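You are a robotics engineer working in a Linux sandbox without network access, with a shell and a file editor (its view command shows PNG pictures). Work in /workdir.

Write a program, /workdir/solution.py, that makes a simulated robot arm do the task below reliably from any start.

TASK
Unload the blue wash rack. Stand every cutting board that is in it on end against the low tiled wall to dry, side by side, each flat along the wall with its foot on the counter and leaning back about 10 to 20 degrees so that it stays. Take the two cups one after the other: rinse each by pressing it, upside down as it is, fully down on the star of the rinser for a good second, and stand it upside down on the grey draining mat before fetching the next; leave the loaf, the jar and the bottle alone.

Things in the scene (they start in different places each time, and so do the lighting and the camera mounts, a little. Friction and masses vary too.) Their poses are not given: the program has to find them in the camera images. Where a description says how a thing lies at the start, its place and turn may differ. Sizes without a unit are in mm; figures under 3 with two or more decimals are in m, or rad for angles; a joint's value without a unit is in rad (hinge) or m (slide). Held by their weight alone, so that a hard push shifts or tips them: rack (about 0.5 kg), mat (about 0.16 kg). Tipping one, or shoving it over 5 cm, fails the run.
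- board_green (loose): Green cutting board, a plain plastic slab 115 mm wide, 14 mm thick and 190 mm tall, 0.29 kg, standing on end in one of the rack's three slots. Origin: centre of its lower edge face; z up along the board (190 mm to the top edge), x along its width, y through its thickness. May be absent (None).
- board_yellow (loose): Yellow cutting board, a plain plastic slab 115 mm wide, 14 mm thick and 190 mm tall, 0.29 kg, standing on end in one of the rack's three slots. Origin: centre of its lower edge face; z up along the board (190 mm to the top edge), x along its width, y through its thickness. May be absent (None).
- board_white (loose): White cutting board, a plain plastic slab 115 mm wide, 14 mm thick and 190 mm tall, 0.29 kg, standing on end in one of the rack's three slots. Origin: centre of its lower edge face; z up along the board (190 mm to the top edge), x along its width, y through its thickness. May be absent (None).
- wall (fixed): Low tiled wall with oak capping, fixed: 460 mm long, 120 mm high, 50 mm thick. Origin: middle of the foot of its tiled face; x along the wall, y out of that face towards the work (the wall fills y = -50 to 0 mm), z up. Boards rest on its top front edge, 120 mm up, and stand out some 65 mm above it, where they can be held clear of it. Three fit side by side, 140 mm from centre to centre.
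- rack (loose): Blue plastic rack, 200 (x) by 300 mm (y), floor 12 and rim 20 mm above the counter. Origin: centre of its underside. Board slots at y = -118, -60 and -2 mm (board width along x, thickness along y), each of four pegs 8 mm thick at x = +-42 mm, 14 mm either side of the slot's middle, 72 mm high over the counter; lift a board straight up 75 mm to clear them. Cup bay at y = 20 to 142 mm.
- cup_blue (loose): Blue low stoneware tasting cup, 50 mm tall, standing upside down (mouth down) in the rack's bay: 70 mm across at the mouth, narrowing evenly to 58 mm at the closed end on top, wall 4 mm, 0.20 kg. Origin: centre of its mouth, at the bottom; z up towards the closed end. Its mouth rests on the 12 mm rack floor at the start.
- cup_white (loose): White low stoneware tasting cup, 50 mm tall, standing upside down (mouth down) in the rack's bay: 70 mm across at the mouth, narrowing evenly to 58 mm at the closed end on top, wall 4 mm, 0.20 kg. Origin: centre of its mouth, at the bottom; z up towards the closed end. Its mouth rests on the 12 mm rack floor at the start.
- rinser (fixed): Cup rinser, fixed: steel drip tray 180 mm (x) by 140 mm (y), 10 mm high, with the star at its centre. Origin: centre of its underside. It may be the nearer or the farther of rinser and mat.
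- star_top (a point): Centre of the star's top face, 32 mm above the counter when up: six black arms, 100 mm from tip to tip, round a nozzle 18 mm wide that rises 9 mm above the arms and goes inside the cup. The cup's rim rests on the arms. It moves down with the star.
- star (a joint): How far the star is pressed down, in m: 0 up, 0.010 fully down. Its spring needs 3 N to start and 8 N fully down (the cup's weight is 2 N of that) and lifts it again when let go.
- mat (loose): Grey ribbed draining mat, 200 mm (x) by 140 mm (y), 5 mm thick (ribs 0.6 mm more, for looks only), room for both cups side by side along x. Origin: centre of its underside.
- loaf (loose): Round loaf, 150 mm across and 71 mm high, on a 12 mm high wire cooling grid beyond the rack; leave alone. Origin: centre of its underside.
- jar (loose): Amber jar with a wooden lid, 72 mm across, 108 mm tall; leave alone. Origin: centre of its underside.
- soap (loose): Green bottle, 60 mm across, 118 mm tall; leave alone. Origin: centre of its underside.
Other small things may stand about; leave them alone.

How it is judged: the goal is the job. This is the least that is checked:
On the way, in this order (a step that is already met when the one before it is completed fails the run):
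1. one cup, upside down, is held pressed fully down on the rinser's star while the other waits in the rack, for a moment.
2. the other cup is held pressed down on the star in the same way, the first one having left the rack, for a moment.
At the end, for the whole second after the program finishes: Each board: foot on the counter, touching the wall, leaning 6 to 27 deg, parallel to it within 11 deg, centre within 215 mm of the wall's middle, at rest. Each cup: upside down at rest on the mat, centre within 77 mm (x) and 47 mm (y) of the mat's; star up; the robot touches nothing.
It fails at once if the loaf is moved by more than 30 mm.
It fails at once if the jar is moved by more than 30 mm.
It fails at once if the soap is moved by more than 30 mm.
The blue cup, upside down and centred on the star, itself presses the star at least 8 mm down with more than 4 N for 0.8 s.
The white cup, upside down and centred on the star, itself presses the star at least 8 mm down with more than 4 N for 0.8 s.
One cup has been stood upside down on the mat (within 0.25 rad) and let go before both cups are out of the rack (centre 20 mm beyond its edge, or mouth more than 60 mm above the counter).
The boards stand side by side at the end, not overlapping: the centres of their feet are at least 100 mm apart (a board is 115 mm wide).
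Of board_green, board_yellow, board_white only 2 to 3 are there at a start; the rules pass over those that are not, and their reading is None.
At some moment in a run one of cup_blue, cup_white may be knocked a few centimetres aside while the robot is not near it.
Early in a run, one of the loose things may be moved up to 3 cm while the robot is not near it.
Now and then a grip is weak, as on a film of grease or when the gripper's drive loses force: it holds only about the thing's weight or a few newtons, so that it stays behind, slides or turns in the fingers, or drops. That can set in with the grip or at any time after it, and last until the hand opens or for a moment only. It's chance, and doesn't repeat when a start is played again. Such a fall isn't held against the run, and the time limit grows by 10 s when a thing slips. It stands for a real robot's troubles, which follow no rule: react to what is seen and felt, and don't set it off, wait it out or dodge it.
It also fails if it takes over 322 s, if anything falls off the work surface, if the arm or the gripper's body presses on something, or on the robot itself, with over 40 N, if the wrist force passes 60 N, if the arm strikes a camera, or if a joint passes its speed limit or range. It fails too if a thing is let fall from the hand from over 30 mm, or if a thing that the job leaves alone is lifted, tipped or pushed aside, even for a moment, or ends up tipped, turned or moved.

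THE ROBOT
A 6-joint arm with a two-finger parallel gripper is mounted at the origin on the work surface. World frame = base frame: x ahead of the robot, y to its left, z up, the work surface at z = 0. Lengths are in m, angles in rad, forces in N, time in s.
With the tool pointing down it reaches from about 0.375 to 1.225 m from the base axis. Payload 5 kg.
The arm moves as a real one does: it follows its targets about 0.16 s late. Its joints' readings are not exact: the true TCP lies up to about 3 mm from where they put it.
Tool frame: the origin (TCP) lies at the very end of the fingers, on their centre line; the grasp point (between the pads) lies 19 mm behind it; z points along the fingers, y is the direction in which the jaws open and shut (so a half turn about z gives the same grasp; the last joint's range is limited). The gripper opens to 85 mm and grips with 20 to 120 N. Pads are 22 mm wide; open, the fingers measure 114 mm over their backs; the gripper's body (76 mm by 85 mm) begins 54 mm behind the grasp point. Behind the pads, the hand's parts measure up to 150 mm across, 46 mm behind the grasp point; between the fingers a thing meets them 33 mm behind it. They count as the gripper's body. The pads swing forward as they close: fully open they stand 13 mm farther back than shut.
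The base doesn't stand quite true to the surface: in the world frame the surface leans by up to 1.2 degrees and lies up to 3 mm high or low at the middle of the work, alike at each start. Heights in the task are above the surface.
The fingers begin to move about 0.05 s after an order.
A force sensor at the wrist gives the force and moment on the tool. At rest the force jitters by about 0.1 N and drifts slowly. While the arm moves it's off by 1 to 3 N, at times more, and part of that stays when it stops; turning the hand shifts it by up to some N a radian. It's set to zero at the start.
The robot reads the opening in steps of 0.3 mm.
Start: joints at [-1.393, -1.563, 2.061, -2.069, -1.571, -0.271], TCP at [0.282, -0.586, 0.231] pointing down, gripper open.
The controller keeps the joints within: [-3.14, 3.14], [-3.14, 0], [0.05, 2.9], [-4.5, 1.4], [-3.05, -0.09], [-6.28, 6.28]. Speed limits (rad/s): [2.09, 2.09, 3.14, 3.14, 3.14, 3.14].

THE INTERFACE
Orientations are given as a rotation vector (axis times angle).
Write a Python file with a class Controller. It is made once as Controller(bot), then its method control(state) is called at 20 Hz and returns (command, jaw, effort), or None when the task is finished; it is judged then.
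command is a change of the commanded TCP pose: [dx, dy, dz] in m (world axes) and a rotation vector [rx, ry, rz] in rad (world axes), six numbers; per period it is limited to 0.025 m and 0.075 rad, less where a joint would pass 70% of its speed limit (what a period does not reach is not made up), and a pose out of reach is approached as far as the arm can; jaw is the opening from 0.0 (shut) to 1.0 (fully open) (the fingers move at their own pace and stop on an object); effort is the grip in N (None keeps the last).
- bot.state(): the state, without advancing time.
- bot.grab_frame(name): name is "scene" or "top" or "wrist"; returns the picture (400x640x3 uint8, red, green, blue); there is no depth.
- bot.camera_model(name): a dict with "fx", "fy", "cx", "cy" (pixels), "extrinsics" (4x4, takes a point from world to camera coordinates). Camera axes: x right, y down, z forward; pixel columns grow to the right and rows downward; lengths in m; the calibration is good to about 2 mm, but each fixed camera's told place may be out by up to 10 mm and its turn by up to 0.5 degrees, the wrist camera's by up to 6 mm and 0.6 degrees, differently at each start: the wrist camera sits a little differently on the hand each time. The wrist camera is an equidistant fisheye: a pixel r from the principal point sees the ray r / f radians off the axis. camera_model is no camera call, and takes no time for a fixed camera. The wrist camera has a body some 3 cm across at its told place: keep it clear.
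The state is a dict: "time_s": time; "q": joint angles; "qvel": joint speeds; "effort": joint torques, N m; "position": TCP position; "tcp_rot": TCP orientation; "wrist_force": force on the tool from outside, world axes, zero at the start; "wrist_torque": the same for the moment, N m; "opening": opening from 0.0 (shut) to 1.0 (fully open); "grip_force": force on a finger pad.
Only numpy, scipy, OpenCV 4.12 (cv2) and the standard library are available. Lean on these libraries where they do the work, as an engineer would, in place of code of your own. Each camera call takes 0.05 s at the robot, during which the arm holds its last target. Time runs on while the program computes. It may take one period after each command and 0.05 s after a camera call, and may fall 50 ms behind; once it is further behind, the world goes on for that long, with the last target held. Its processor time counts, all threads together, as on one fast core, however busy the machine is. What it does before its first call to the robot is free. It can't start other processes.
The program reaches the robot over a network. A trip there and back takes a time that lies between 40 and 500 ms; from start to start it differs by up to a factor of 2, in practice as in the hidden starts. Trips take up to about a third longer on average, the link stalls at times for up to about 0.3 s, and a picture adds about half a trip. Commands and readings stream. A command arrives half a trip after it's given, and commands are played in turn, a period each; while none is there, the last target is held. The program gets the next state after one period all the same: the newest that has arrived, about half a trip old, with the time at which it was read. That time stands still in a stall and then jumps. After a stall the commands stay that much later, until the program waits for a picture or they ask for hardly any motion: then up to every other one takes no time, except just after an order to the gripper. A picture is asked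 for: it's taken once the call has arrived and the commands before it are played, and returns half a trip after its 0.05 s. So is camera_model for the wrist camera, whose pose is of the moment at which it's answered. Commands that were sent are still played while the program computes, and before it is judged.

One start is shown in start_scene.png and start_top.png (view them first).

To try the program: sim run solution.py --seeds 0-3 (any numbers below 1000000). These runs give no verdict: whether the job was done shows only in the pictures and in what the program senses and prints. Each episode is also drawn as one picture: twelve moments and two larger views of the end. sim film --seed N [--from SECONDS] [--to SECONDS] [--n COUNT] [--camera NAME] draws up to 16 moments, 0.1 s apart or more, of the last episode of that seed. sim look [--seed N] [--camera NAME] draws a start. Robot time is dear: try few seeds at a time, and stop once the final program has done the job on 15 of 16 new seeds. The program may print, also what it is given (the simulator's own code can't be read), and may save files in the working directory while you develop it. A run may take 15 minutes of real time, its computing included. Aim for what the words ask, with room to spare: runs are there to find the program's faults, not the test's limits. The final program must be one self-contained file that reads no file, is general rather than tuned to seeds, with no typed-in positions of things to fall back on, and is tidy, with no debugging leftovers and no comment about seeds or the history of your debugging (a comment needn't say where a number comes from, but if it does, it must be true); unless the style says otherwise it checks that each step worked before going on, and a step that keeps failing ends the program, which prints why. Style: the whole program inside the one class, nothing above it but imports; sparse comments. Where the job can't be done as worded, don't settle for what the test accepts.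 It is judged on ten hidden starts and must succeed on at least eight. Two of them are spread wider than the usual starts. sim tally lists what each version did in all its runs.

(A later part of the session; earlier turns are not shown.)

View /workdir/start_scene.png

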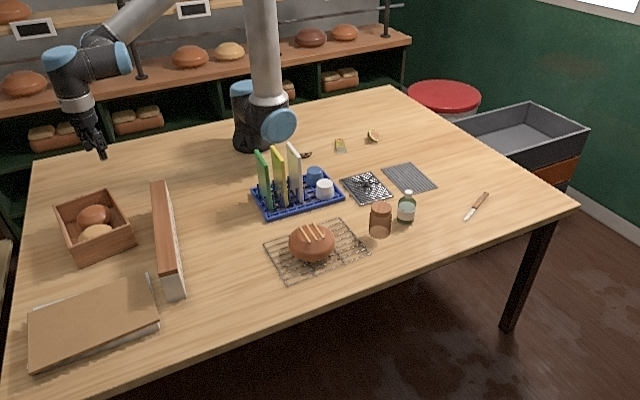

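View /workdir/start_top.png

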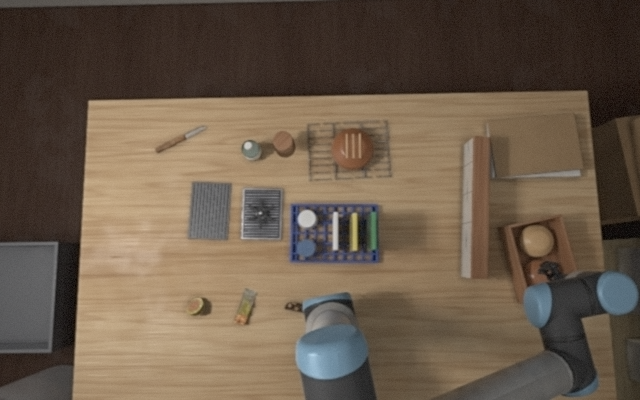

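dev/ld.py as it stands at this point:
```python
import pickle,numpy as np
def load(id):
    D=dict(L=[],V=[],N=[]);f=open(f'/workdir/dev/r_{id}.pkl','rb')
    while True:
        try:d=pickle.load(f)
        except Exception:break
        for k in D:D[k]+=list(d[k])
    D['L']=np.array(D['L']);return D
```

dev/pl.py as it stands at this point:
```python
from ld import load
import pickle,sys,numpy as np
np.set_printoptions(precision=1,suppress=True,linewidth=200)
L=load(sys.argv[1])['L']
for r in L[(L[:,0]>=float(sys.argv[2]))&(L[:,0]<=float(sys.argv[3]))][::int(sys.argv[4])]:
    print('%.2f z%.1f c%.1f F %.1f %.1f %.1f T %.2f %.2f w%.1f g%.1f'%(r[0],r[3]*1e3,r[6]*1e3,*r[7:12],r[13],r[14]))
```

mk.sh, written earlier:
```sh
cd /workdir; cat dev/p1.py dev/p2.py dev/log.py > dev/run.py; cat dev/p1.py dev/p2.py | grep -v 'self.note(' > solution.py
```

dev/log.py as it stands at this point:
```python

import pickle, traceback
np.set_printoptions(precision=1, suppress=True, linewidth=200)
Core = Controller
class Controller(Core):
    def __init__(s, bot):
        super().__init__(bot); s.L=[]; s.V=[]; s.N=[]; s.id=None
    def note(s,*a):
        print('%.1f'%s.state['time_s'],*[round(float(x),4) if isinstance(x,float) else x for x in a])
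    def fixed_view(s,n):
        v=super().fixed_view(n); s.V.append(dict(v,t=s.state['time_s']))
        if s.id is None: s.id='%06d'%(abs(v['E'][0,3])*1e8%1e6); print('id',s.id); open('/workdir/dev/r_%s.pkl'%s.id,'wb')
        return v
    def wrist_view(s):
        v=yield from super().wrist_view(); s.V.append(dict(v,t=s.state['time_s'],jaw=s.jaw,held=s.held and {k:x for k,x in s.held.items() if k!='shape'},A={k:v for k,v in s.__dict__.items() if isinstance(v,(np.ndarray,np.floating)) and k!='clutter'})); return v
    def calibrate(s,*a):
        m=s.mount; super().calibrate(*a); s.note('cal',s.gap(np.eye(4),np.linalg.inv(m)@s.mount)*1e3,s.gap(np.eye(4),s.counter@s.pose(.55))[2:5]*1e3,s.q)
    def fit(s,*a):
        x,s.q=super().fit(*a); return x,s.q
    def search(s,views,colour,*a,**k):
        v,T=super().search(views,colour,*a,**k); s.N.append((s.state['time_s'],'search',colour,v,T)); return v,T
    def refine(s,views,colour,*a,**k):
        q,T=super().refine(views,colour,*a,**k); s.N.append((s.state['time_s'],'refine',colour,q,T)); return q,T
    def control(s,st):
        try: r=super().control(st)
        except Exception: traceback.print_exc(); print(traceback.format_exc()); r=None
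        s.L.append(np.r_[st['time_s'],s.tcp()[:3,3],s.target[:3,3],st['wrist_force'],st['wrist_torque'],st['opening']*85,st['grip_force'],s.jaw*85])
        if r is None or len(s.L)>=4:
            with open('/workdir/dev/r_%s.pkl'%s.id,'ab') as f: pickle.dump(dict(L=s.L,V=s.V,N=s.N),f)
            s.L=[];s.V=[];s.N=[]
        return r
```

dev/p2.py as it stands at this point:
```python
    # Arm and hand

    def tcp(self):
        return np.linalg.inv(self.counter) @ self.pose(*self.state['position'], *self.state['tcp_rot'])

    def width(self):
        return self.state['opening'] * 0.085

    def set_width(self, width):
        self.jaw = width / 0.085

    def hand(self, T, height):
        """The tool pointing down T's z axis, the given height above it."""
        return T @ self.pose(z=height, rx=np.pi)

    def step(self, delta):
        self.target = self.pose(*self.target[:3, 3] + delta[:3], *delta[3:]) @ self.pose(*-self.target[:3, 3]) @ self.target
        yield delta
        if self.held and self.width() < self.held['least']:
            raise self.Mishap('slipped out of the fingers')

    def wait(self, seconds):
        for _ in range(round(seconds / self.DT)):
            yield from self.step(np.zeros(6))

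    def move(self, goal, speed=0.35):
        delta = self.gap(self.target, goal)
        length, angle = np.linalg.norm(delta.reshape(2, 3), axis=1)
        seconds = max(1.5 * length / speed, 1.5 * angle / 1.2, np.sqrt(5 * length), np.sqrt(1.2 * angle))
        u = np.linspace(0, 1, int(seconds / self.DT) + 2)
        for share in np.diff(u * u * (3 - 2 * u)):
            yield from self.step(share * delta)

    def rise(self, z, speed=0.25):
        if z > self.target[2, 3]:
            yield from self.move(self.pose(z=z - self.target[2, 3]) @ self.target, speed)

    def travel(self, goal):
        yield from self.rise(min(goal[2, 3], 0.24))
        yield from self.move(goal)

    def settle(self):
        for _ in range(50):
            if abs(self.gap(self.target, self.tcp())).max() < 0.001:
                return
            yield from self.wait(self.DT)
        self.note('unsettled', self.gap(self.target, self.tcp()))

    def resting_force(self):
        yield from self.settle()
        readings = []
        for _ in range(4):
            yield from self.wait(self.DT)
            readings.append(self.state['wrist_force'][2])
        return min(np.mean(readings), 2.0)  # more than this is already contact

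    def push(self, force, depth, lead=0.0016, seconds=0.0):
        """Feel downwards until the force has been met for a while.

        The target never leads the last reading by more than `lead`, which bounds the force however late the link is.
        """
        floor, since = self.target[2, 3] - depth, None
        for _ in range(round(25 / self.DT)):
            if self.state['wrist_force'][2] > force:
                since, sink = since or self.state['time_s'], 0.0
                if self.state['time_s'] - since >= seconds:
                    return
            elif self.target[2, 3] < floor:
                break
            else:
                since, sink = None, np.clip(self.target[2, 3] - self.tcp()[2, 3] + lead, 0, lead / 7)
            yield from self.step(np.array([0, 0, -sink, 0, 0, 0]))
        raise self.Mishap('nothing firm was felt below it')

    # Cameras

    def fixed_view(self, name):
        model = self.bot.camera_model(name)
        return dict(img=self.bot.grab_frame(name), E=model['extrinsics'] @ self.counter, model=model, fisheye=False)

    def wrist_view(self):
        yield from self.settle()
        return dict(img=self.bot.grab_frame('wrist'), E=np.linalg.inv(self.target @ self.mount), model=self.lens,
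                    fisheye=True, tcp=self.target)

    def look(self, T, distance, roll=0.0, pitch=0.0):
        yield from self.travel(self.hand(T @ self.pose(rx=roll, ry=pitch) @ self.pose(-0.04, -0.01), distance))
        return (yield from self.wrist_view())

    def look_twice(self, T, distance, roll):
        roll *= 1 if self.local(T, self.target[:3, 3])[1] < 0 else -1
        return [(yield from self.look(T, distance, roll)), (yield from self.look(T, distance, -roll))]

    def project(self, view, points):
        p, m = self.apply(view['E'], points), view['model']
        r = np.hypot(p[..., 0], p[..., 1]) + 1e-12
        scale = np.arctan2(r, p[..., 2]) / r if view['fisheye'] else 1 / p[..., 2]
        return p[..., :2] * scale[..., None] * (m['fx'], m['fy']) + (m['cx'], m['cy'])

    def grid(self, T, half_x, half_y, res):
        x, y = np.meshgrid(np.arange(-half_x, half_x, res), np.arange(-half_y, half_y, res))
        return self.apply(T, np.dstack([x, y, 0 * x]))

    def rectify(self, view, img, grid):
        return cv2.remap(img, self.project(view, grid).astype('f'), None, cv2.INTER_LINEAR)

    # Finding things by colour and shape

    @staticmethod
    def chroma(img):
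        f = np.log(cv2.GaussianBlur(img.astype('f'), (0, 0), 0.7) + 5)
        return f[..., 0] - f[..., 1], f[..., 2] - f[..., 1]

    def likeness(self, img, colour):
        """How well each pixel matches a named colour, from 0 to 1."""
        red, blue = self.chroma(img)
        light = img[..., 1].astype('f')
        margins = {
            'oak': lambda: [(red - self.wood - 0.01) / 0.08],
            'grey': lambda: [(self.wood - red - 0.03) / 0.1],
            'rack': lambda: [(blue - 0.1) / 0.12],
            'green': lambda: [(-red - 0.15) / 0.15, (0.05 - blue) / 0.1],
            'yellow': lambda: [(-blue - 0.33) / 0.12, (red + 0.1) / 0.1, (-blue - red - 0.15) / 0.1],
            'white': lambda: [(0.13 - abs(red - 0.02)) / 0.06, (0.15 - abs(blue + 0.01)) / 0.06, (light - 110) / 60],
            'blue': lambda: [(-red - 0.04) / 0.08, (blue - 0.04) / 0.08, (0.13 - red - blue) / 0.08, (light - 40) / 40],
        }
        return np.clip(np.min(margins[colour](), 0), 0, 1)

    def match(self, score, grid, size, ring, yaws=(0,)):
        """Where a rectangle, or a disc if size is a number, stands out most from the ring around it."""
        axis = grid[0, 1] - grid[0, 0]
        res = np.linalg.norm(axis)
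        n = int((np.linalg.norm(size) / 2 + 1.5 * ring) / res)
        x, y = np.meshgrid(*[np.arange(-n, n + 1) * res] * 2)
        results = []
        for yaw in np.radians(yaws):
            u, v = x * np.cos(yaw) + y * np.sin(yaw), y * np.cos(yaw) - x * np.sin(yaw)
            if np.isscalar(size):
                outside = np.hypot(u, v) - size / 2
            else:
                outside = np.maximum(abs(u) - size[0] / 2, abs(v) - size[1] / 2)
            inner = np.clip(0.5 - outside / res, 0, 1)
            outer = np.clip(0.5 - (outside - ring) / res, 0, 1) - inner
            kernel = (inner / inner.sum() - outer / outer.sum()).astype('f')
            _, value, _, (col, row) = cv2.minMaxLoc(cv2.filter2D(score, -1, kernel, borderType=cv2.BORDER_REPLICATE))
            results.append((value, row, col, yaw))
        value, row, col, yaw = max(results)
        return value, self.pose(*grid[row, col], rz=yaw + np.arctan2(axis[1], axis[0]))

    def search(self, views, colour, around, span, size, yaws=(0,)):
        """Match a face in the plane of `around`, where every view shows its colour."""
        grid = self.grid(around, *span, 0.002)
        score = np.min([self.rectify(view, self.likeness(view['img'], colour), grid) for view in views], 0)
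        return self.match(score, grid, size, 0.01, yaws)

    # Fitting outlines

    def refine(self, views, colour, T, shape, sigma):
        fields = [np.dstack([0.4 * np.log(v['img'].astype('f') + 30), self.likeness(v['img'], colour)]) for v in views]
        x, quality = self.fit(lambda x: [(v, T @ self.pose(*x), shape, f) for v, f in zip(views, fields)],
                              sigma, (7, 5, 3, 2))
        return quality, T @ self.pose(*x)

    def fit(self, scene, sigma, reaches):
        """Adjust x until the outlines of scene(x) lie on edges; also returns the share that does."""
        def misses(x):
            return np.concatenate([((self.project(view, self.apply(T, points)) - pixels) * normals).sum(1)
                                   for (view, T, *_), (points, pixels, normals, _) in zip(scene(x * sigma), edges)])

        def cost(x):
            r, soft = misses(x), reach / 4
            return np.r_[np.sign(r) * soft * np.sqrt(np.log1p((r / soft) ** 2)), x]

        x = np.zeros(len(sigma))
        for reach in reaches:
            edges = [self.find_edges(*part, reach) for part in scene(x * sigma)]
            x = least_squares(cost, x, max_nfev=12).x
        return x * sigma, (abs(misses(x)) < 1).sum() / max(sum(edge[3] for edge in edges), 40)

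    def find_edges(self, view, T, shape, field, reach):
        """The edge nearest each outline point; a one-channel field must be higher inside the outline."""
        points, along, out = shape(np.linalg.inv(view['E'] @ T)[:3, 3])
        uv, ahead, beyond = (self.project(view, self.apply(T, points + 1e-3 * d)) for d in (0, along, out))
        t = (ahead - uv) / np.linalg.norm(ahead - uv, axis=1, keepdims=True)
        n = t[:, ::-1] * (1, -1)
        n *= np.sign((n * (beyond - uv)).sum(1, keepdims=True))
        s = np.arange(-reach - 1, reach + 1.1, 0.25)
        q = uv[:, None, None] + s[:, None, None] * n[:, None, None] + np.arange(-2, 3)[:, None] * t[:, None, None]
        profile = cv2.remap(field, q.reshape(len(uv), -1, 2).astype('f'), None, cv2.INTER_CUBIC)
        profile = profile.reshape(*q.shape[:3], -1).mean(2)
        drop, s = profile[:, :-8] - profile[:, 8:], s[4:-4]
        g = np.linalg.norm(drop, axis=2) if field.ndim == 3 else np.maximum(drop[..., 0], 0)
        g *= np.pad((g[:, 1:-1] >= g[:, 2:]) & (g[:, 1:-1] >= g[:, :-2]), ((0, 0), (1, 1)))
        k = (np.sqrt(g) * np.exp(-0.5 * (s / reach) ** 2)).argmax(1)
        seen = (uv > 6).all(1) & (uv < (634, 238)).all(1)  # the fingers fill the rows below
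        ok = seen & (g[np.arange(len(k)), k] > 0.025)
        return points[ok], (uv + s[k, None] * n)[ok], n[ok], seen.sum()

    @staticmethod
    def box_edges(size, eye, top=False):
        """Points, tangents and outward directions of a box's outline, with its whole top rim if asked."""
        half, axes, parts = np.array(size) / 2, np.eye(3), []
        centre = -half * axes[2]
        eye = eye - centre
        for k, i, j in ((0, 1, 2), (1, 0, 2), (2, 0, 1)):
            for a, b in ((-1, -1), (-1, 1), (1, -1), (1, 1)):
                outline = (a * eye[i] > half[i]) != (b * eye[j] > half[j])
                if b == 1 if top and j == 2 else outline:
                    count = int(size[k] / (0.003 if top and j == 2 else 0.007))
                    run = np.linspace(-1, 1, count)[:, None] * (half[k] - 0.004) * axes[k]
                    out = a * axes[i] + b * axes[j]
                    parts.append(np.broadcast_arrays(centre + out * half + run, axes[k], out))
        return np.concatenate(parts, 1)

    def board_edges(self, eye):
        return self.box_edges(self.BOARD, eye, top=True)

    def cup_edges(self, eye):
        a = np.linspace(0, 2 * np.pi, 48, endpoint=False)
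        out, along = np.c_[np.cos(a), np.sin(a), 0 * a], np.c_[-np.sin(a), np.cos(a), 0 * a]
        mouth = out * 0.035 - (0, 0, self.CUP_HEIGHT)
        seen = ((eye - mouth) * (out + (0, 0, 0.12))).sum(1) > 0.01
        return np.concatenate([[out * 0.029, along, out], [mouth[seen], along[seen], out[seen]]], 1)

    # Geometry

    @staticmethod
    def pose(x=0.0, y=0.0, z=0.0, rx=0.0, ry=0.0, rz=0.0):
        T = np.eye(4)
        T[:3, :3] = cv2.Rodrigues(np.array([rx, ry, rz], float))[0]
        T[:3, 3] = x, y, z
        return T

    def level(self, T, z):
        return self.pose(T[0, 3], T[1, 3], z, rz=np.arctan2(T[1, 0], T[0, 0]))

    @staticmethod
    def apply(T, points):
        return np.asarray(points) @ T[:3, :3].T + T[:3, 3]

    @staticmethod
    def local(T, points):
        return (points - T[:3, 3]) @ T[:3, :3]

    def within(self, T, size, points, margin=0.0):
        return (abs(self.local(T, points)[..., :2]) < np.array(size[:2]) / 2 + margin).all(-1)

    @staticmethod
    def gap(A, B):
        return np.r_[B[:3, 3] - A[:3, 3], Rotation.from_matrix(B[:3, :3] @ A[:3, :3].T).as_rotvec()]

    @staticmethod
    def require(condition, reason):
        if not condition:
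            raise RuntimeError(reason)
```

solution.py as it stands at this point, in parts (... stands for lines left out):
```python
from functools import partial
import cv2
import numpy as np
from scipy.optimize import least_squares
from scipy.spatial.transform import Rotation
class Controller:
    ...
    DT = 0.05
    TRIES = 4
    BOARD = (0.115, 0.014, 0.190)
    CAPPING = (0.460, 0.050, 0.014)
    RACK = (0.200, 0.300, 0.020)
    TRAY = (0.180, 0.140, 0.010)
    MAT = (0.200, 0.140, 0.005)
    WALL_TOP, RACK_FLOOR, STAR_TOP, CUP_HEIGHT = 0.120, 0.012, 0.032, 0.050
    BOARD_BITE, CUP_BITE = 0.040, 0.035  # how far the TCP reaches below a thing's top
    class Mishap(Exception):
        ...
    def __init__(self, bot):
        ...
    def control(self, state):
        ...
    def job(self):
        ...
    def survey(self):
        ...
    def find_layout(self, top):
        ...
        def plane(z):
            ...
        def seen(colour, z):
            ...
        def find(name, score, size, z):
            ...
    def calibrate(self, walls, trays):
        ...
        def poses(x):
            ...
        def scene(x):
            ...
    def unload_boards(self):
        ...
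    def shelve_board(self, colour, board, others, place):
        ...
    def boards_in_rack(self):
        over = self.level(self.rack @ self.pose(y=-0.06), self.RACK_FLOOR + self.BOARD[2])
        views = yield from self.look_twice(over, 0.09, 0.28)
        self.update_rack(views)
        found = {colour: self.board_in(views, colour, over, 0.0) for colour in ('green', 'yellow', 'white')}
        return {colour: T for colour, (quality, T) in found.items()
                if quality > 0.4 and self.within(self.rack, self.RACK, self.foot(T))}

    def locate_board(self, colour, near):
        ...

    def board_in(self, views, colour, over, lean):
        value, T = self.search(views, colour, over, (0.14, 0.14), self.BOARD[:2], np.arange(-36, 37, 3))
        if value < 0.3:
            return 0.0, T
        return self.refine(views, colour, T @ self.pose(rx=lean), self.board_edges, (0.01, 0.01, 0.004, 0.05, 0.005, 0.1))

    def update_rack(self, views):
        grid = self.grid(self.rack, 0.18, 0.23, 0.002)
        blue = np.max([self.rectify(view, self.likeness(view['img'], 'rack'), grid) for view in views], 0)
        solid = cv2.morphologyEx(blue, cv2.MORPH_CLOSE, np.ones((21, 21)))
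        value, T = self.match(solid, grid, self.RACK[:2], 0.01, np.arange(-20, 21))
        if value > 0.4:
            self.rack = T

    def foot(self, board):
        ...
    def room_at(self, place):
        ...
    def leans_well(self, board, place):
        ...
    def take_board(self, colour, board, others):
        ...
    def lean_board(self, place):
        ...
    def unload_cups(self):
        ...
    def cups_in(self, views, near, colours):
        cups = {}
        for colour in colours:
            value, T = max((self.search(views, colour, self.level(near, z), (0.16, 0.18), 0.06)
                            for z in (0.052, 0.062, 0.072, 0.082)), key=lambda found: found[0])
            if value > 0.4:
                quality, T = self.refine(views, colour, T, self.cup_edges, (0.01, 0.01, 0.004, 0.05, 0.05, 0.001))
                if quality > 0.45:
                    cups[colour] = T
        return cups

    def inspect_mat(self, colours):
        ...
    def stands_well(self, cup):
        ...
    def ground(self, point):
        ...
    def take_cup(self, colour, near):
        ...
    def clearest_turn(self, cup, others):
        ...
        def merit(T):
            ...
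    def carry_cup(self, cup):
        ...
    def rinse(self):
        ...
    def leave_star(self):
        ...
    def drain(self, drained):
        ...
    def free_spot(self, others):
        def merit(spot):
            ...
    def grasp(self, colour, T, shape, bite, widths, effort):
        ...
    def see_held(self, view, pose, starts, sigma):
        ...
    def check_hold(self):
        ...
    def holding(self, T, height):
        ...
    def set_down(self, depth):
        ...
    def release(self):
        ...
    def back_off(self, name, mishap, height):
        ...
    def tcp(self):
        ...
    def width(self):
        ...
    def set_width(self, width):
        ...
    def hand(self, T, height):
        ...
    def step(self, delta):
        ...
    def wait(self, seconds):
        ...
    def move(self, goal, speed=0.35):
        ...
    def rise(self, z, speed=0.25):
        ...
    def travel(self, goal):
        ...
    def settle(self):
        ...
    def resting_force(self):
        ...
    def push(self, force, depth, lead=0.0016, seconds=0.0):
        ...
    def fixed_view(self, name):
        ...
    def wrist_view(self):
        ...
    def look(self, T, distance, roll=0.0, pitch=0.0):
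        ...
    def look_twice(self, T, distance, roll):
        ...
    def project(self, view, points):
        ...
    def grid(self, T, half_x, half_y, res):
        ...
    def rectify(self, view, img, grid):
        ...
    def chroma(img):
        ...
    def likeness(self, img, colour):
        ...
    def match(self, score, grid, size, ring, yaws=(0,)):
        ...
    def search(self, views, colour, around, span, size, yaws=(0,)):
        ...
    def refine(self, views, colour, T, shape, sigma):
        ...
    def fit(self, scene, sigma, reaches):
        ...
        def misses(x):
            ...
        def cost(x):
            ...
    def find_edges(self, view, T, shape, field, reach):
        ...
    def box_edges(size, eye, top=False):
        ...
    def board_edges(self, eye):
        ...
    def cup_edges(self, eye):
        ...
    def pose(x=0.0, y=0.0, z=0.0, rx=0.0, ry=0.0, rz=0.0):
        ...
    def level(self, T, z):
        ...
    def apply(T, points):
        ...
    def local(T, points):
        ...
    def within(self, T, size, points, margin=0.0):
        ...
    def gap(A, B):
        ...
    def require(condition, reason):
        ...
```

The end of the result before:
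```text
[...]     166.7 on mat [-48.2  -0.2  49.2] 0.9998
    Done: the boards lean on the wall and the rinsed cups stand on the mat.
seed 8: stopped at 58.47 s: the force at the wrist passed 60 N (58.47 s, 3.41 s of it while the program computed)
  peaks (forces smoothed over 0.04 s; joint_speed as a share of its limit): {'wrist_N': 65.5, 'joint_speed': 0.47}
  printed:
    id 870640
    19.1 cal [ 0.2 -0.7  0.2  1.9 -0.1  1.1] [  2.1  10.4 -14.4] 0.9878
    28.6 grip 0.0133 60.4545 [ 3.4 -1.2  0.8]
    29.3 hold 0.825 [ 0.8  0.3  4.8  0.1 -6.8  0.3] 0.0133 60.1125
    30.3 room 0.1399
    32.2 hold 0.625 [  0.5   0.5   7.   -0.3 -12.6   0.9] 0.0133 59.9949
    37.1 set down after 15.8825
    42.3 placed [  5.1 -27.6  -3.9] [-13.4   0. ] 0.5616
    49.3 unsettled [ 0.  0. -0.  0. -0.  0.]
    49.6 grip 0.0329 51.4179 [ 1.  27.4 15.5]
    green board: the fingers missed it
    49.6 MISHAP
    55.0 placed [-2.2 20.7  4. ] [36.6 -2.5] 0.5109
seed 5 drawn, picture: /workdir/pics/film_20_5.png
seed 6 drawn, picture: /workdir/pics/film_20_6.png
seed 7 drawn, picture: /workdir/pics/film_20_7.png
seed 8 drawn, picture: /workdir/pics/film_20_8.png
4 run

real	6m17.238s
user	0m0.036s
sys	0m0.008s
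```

```bash
cd /workdir; cat > dev/v.py <<'E'
from ld import load
import sys,cv2,numpy as np
ims=[]
for a in sys.argv[1:]:
    id,ts=a.split(':');V=load(id)['V']
    for t in ts.split(','):
        v=min(V,key=lambda v:abs(v['t']-float(t)));im=v['img'][...,::-1].copy();cv2.putText(im,'%s %.1f'%(id,v['t']),(5,390),0,.6,(0,255,255));ims.append(im)
while len(ims)%3: ims.append(ims[0]*0)
cv2.imwrite('/workdir/dev/a.png',np.vstack([np.hstack(ims[i:i+3]) for i in range(0,len(ims),3)]))
E
python3 dev/v.py 870640:28.2,29.3,32.2,39.5,41.8 778221:59 677308:60.1,88.1,89.3,140.5,145.5,154.5; python3 dev/pl.py 677308 83.8 91 3
```

View /workdir/dev/a.png

```text
83.82 z80.3 c47.4 F -1.2 0.6 0.1 T -0.00 0.06 w85.1 g0.0
83.99 z70.2 c37.1 F -1.9 0.6 0.5 T 0.01 0.04 w85.1 g0.0
84.11 z62.2 c29.8 F -1.3 0.0 0.1 T -0.00 0.05 w85.1 g0.0
84.29 z48.5 c27.0 F -1.2 1.4 0.1 T -0.01 0.06 w85.1 g0.0
84.43 z38.8 c27.0 F -1.2 0.8 -0.0 T 0.02 0.07 w85.1 g0.0
84.58 z31.2 c27.0 F -1.1 0.6 -0.6 T -0.00 0.07 w85.1 g0.0
84.69 z28.3 c27.0 F -1.4 0.6 -0.3 T 0.01 0.06 w85.1 g0.0
84.85 z27.1 c27.0 F -1.2 0.5 -0.1 T -0.00 0.06 w85.1 g0.0
85.02 z27.0 c27.0 F -1.2 0.5 -0.1 T -0.02 0.05 w85.1 g0.0
85.19 z27.0 c27.0 F -1.2 0.5 -0.1 T -0.01 0.06 w74.0 g0.0
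85.34 z27.4 c27.0 F -5.6 0.3 14.1 T -0.25 1.23 w61.8 g24.4
85.49 z27.4 c27.0 F -1.4 0.1 7.5 T -0.07 0.09 w61.8 g26.2
85.63 z27.4 c27.0 F -1.1 0.5 7.0 T -0.03 0.00 w61.3 g35.3
85.79 z27.4 c27.0 F -1.4 0.4 7.2 T -0.02 0.03 w61.3 g35.3
85.93 z27.4 c27.0 F -1.2 0.3 7.1 T -0.02 0.02 w61.3 g35.3
86.09 z27.4 c27.0 F -1.4 0.4 7.2 T -0.01 0.02 w61.3 g35.3
86.23 z27.4 c27.0 F -1.3 0.5 7.2 T -0.01 0.01 w61.3 g35.3
86.33 z27.4 c27.0 F -1.3 0.5 7.1 T 0.01 0.02 w61.3 g35.3
86.54 z27.4 c27.0 F -1.2 0.6 7.1 T 0.01 0.00 w61.3 g35.3
86.68 z27.4 c27.0 F -1.2 0.6 7.1 T 0.02 0.01 w61.3 g35.3
86.84 z27.4 c27.0 F -0.8 0.5 6.4 T 0.02 -0.11 w61.3 g33.8
86.97 z27.4 c27.0 F -0.9 0.5 6.4 T 0.04 -0.10 w61.3 g33.7
87.12 z27.4 c27.0 F -0.8 0.5 6.3 T 0.05 -0.10 w61.3 g33.7
87.17 z27.4 c27.0 F -0.8 0.6 6.4 T 0.02 -0.09 w61.3 g33.7
87.44 z27.4 c27.0 F -0.7 0.6 6.4 T 0.04 -0.10 w61.3 g33.7
87.58 z27.4 c27.0 F -0.7 0.6 6.4 T 0.05 -0.09 w61.3 g33.7
87.74 z27.3 c27.0 F -0.8 0.6 6.3 T 0.06 -0.09 w61.3 g33.7
87.88 z27.4 c27.0 F -0.8 0.7 6.4 T 0.05 -0.10 w61.3 g33.7
88.04 z27.4 c27.0 F -0.8 0.7 6.4 T 0.06 -0.11 w61.3 g33.7
88.60 z27.4 c30.9 F -0.7 0.7 6.3 T 0.09 -0.10 w61.3 g33.7
88.73 z27.3 c40.9 F -0.8 0.8 6.3 T 0.09 -0.10 w61.3 g33.7
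88.89 z27.6 c42.0 F -1.0 0.7 4.0 T 0.05 -0.03 w61.3 g32.2
89.05 z32.6 c42.0 F -1.1 0.9 1.8 T -0.01 0.07 w61.0 g17.6
89.18 z39.4 c42.0 F -1.5 -0.1 4.6 T -0.12 0.07 w58.7 g33.4
89.71 z42.3 c42.0 F -0.8 0.5 4.3 T -0.01 -0.06 w57.9 g33.7
89.90 z42.3 c41.8 F -0.8 0.5 4.2 T -0.01 -0.06 w57.9 g33.7
90.06 z42.3 c41.1 F -0.8 0.7 4.3 T -0.00 -0.07 w57.9 g33.7
90.22 z42.3 c40.7 F -0.8 0.5 4.4 T -0.01 -0.04 w57.9 g33.7
90.36 z42.1 c42.2 F -3.1 0.4 11.0 T -0.02 0.56 w57.9 g35.0
90.50 z41.7 c42.2 F -2.1 0.6 12.3 T 0.03 0.33 w57.9 g37.4
90.64 z41.4 c42.2 F -1.9 0.7 12.4 T 0.07 0.23 w58.2 g39.0
90.78 z41.8 c42.2 F -1.4 0.4 -0.1 T 0.00 0.09 w65.0 g0.0
90.93 z42.1 c42.2 F -1.3 0.4 -0.1 T -0.01 0.06 w84.2 g0.0
```

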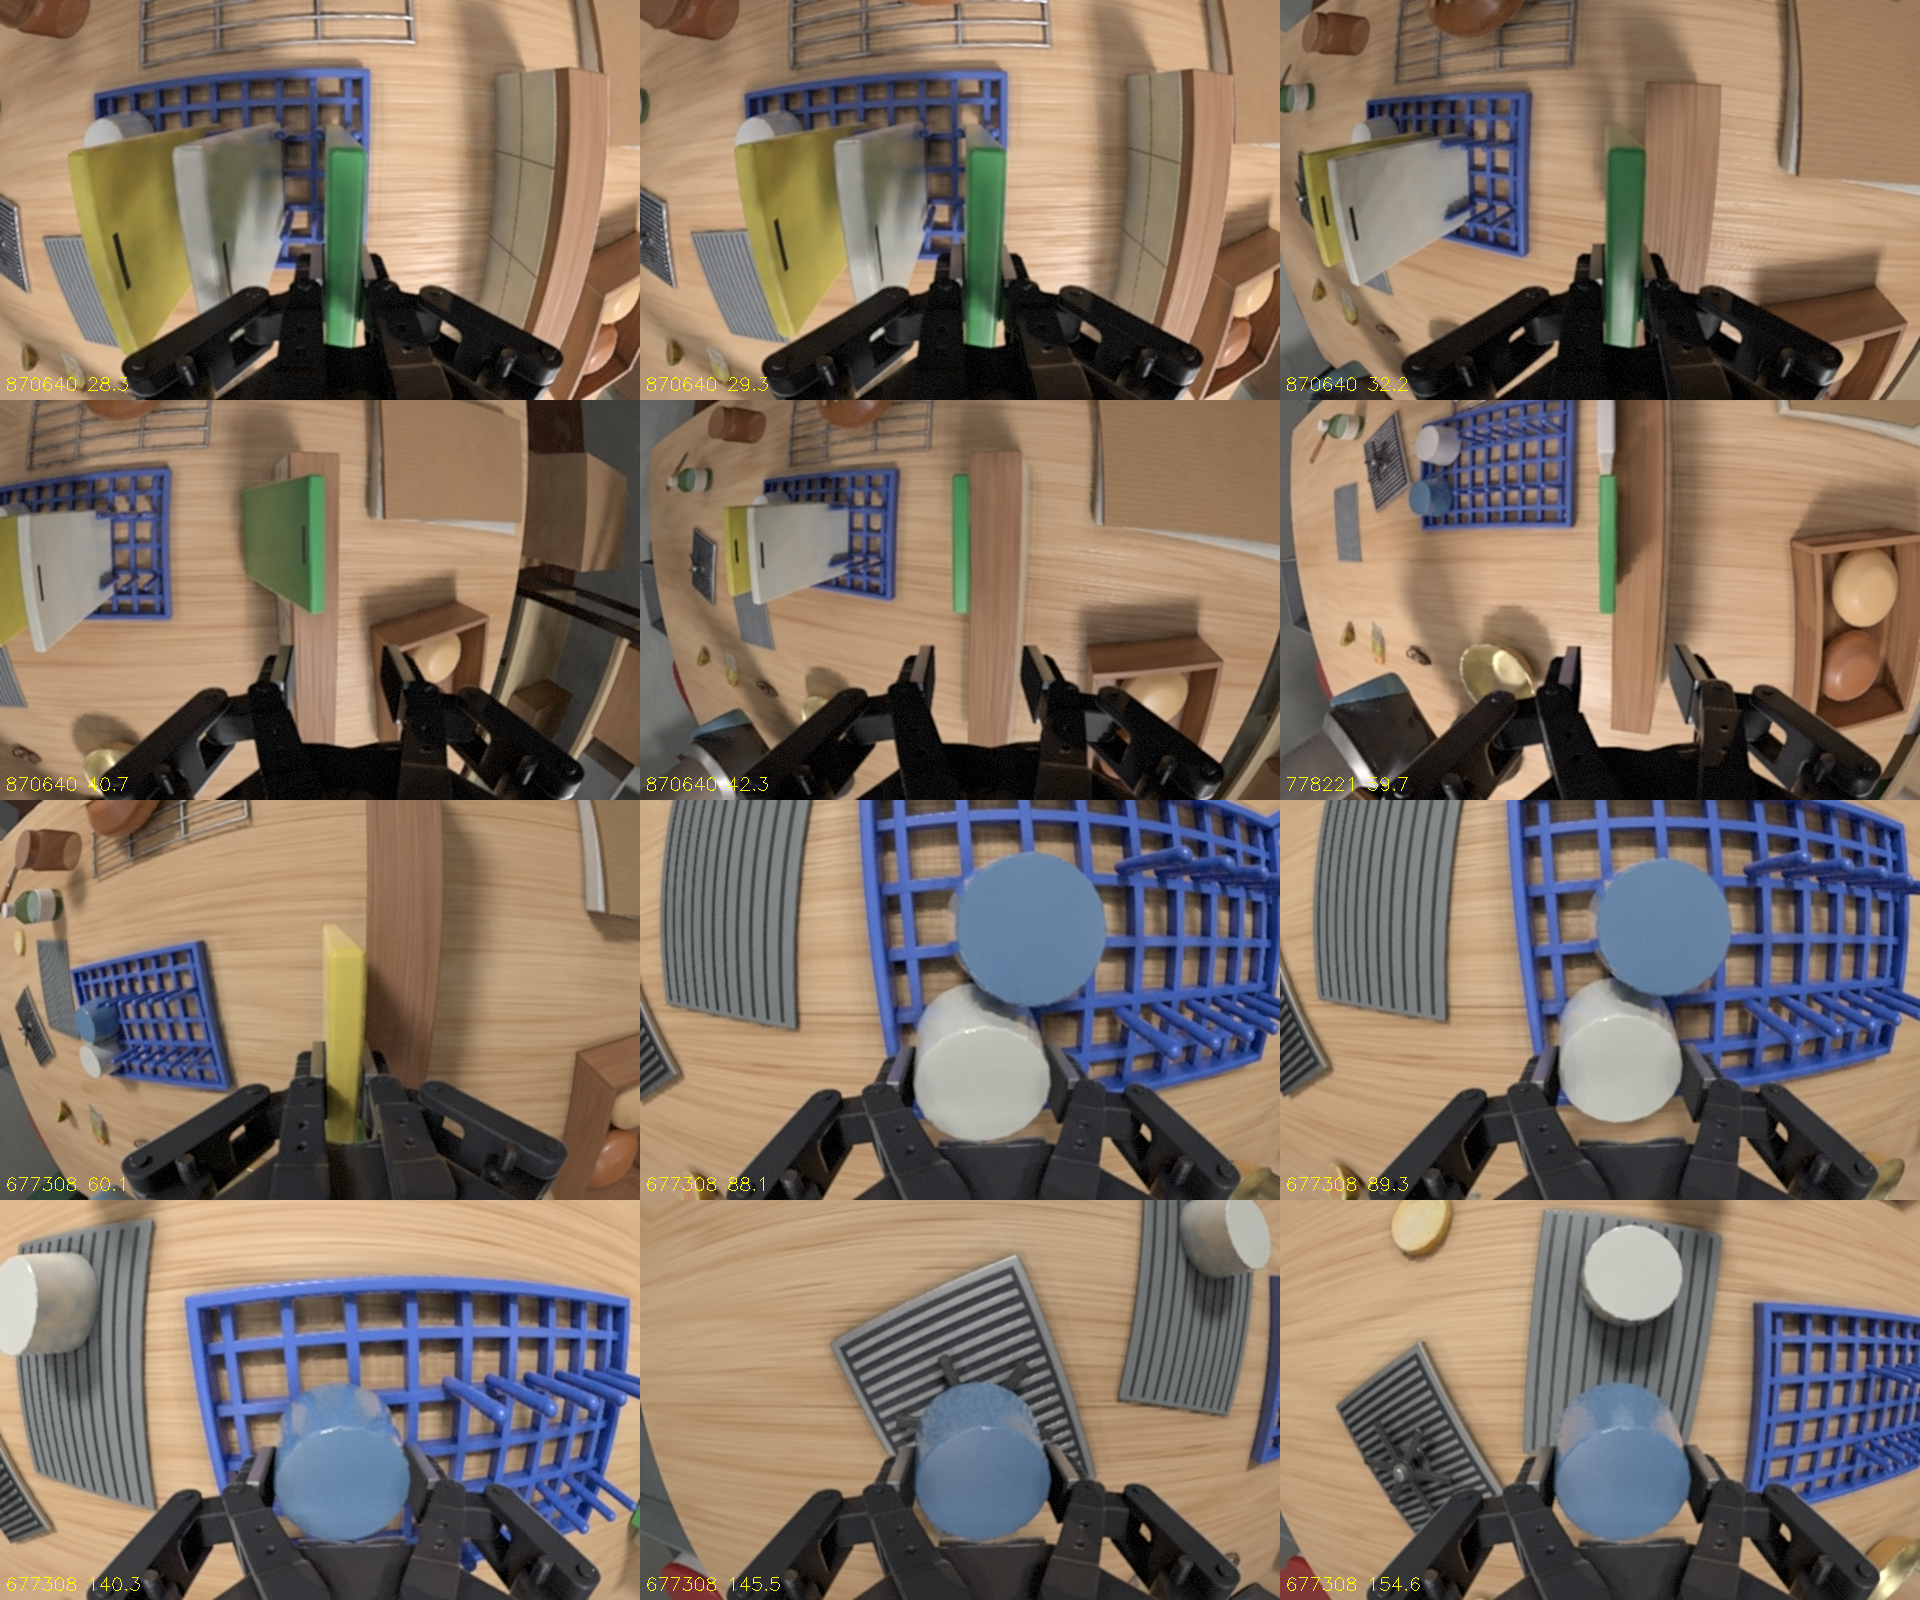

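```bash
cd /workdir; python3 - <<'E'
s=open('dev/p1.py').read()
a=s.index("        found = {colour: self.board_in");b=s.index("    def update_rack")
s=s[:a]+'''        found = {colour: self.board_in(views, colour, over, (over[2, 3],)) for colour in ('green', 'yellow', 'white')}
        return {colour: T for colour, T in found.items() if T is not None and self.within(self.rack, self.RACK, self.foot(T))}

    def locate_board(self, colour, near):
        views = yield from self.look_twice(self.level(near, 0.19), 0.1, 0.32)
        board = self.board_in(views, colour, near, (0.2, 0.185, 0.17, 0.155))
        self.require(board is not None, f'the {colour} board is not standing where it can be gripped')
        return board

    def board_in(self, views, colour, near, heights):
        """Find a board's top face, then the lean at which the rest of its outline lies on edges."""
        value, top = max((self.search(views, colour, self.level(near, z), (0.14, 0.14), self.BOARD[:2], np.arange(-36, 37, 3))
                          for z in heights), key=lambda found: found[0])
        if value < 0.35:
            return None
        fields = self.fields(views, colour)
        _, top = self.refine(views, fields, top, self.board_rim, (0.005, 0.005, 0.005, 0.001, 0.003, 0.05), (4, 2.5))
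        board = max((top @ self.pose(rx=lean) for lean in np.arange(-0.66, 0.67, 0.02)),
                    key=lambda T: self.contrast(views, fields, T, self.board_outline))
        quality, board = self.refine(views, fields, board, lambda eye: np.hstack([self.board_rim(eye), self.board_outline(eye)]),
                                     (0.003, 0.003, 0.003, 0.02, 0.005, 0.03), (3, 2))
        return board if quality > 0.45 else None

'''+s[b:]
s=s.replace("self.refine(views, colour, T, self.cup_edges, (0.01, 0.01, 0.004, 0.05, 0.05, 0.001))","self.refine(views, self.fields(views, colour), T, self.cup_edges,\n                                         (0.01, 0.01, 0.004, 0.05, 0.05, 0.001), (6, 4, 2.5))")
open('dev/p1.py','w').write(s)
s=open('dev/p2.py').read()
a=s.index("    def refine(");b=s.index("    def fit(")
s=s[:a]+'''    def fields(self, views, colour):
        return [np.dstack([0.5 * np.log(v['img'].astype('f') + 30), self.likeness(v['img'], colour)]) for v in views]

    def contrast(self, views, fields, T, shape):
        strengths = [self.find_edges(view, T, shape, field, 1.5)[3] for view, field in zip(views, fields)]
        return np.sum(np.minimum(np.concatenate(strengths), 0.25) - 0.1)

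    def refine(self, views, fields, T, shape, sigma, reaches):
        x, quality = self.fit(lambda x: [(v, T @ self.pose(*x), shape, f) for v, f in zip(views, fields)], sigma, reaches)
        return quality, T @ self.pose(*x)

'''+s[b:]
s=s.replace("sum(edge[3] for","sum(len(edge[3]) for")
s=s.replace('''        ok = seen & (g[np.arange(len(k)), k] > 0.025)
        return points[ok], (uv + s[k, None] * n)[ok], n[ok], seen.sum()''','''        strength = g[np.arange(len(k)), k]
        ok = seen & (strength > (0.05 if field.ndim == 3 else 0.025))
        return points[ok], (uv + s[k, None] * n)[ok], n[ok], strength[seen]''')
a=s.index("    def box_edges(");b=s.index("    def cup_edges(")
s=s[:a]+'''    def box_edges(size, eye):
        """Points, tangents and outward directions of a box's outline as seen from `eye`."""
        half, axes, parts = np.array(size) / 2, np.eye(3), []
        centre = -half * axes[2]
        eye = eye - centre
        for k, i, j in ((0, 1, 2), (1, 0, 2), (2, 0, 1)):
            run = np.linspace(-1, 1, int(size[k] / 0.0046))[:, None] * (half[k] - 0.004) * axes[k]
            for a, b in ((-1, -1), (-1, 1), (1, -1), (1, 1)):
                if (a * eye[i] > half[i]) != (b * eye[j] > half[j]):
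                    out = a * axes[i] + b * axes[j]
                    parts.append(np.broadcast_arrays(centre + out * half + run, axes[k], out))
        return np.hstack(parts)

    def board_outline(self, eye):
        return self.box_edges(self.BOARD, eye)

    def board_rim(self, eye):
        return self.box_edges(self.BOARD, (0, 0, 1))

'''+s[b:]
open('dev/p2.py','w').write(s)
E
sed -i "s/def refine(s,views,colour,\*a,\*\*k)/def refine(s,views,f,*a,**k)/; s/super().refine(views,colour,/super().refine(views,f,/; s/'refine',colour/'refine',''/" dev/log.py
sh dev/mk.sh; cat > dev/t4.py <<'E'
import sys,time;sys.path.insert(0,'/workdir')
from solution import *
from ld import load
np.set_printoptions(precision=1,suppress=True,linewidth=200)
class C(Controller):
    def contrast(s,*a): r=super().contrast(*a);s.cs.append(r);return r
    def fit(s,*a): x,s.q=super().fit(*a);return x,s.q
    def search(s,*a): r=super().search(*a);s.v=max(s.v,r[0]);return r
for id in sys.argv[1:]:
    D=load(id);V=D['V'];done=set()
    for t,k,col,val,T in D['N']:
        if k!='search' or T[2,3]<.15 or (t,col) in done: continue
        done.add((t,col))
        vs=[v for v in V if v['t']<=t][-2:];c=C(None);c.__dict__.update(vs[1]['A']);c.cs=[];c.q=0;c.v=0
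        inrack=abs(T[2,3]-.202)<5e-4
        mid=np.mean([c.apply(v['tcp'],(.04,-.01,.09)) for v in vs],0);near=c.level(vs[0]['tcp'],0);near[:2,3]=mid[:2]
        t0=time.time();B=c.board_in(vs,col,near,(.202,) if inrack else (.2,.185,.17,.155));dt=time.time()-t0
        if B is None:
            if c.v>.2 or not inrack: print(id,t,col,'none %.2f %.2f'%(c.v,c.q))
            continue
        cs=np.array(c.cs);i=cs.argmax();o=cs[abs(np.arange(len(cs))-i)>5].max()
        g=c.gap(np.eye(4),np.linalg.inv(c.wall)@B)
        print(id,t,col,'rack' if inrack else 'WALL','v%.2f q%.2f c%.1f/%.1f'%(c.v,c.q,cs[i],o),g[:3]*1e3,np.degrees(g[3:]),'foot %.1f off %.1f'%(c.foot(B)[2]*1e3,-c.local(B,c.apply(c.wall,(g[0],0,.12)))[1]*1e3-7),'%.1fs'%dt)
E
python3 dev/t4.py 546364 778221 677308 870640
```

```text
546364 26.0083 green rack v0.68 q0.54 c14.5/2.5 [  2.3 202.  195.1] [ 2.7 -0.3 -4.6] foot 5.3 off 197.7 0.3s
546364 26.0083 yellow rack v0.65 q0.62 c13.7/9.8 [ 14.9 257.7 194.8] [ 0.8 -0.3 -4. ] foot 4.9 off 251.1 0.3s
546364 43.0583 green WALL v0.87 q0.66 c12.6/-5.7 [137.6  -3.6 156. ] [12.8 -0.3  0.6] foot -29.2 off -2.5 0.5s
546364 47.65 yellow rack v0.52 q0.60 c19.4/15.0 [ 15.  258.1 192.7] [15.9 -0.8 -4.1] foot 10.0 off 260.6 0.3s
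546364 64.7833 yellow WALL v0.86 q0.68 c21.4/-7.5 [  3.8  -6.1 155.7] [16.1 -0.1  0.8] foot -26.9 off -3.0 0.6s
546364 68.375 green none 0.25 0.00
546364 68.375 yellow none 0.41 0.23
778221 23.275 green rack v0.77 q0.61 c13.8/10.4 [ 94.4 173.  199.1] [14.9 -0.1 -2.3] foot 15.5 off 180.4 0.5s
778221 23.275 white rack v0.87 q0.72 c25.8/16.1 [110.  114.2 200.7] [ 4.7  0.2 -1.5] foot 11.3 off 113.4 0.5s
778221 38.975 white WALL v0.91 q0.94 c26.3/-0.6 [134.5  -8.9 184.1] [14.2 -0.3 -0.2] foot -0.0 off 0.1 0.7s
778221 42.3333 green rack v0.73 q0.57 c12.9/11.1 [ 95.  172.7 197.6] [17.  -0.5 -1.3] foot 15.9 off 180.8 0.5s
778221 42.3333 white none 0.29 0.00
778221 59.725 green WALL v0.90 q0.69 c19.3/1.7 [  3.3 -11.  178.5] [14.4 -0.2 -0.1] foot -5.5 off -3.1 0.8s
778221 68.7417 green WALL v0.74 q0.67 c19.1/14.8 [  3.7 -17.9 160.7] [30.7 -0.2 -0.8] foot -2.7 off -1.6 0.8s
778221 80.3 green WALL v0.68 q0.68 c19.4/12.9 [  2.6 -18.  160.2] [31.  -0.4 -0.7] foot -2.6 off -1.7 0.8s
778221 91.8167 green WALL v0.68 q0.68 c19.9/13.2 [  2.  -17.6 160.5] [30.7 -0.4 -1.5] foot -2.9 off -1.4 0.6s
677308 27.5 green rack v0.65 q0.74 c22.9/12.8 [-54.3 224.1 195.2] [3.4 0.1 6.9] foot 5.5 off 219.6 0.5s
677308 27.5 yellow rack v0.74 q0.64 c13.2/7.2 [-66.  341.1 197.4] [ 0.1 -0.1  8.1] foot 7.4 off 330.9 0.5s
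677308 46.6417 green WALL v0.97 q0.68 c15.4/4.9 [-134.8  -10.5  177.4] [16.9  0.6  0.2] foot -4.4 off -0.4 0.8s
677308 50.8583 yellow rack v0.74 q0.66 c13.7/9.8 [-65.9 341.4 197.5] [ 0.2 -0.   7.9] foot 7.5 off 331.4 0.5s
677308 69.325 yellow WALL v0.85 q0.86 c38.5/3.3 [  8.1 -12.  182.3] [17.4  0.2 -0. ] foot 0.9 off 0.1 0.8s
677308 73.5083 yellow none 0.45 0.25
870640 24.4667 green rack v0.67 q0.58 c14.7/8.6 [119.9 178.5 196.6] [ 1.  -0.1 -4.4] foot 6.6 off 172.3 0.5s
870640 24.4667 yellow rack v0.84 q0.57 c18.0/-0.0 [134.  293.5 201.5] [ 2.4 -0.  -4.6] foot 11.6 off 288.7 0.5s
870640 24.4667 white rack v0.86 q0.76 c15.5/15.3 [127.8 235.5 199.9] [-0.1 -0.3 -4.2] foot 9.9 off 227.8 0.5s
870640 42.3417 green WALL v0.80 q0.62 c4.8/-1.0 [138.1  -3.5 169.2] [14.2  0.1  0.2] foot -15.0 off 1.7 0.7s
870640 54.9833 green none 0.52 0.45
```

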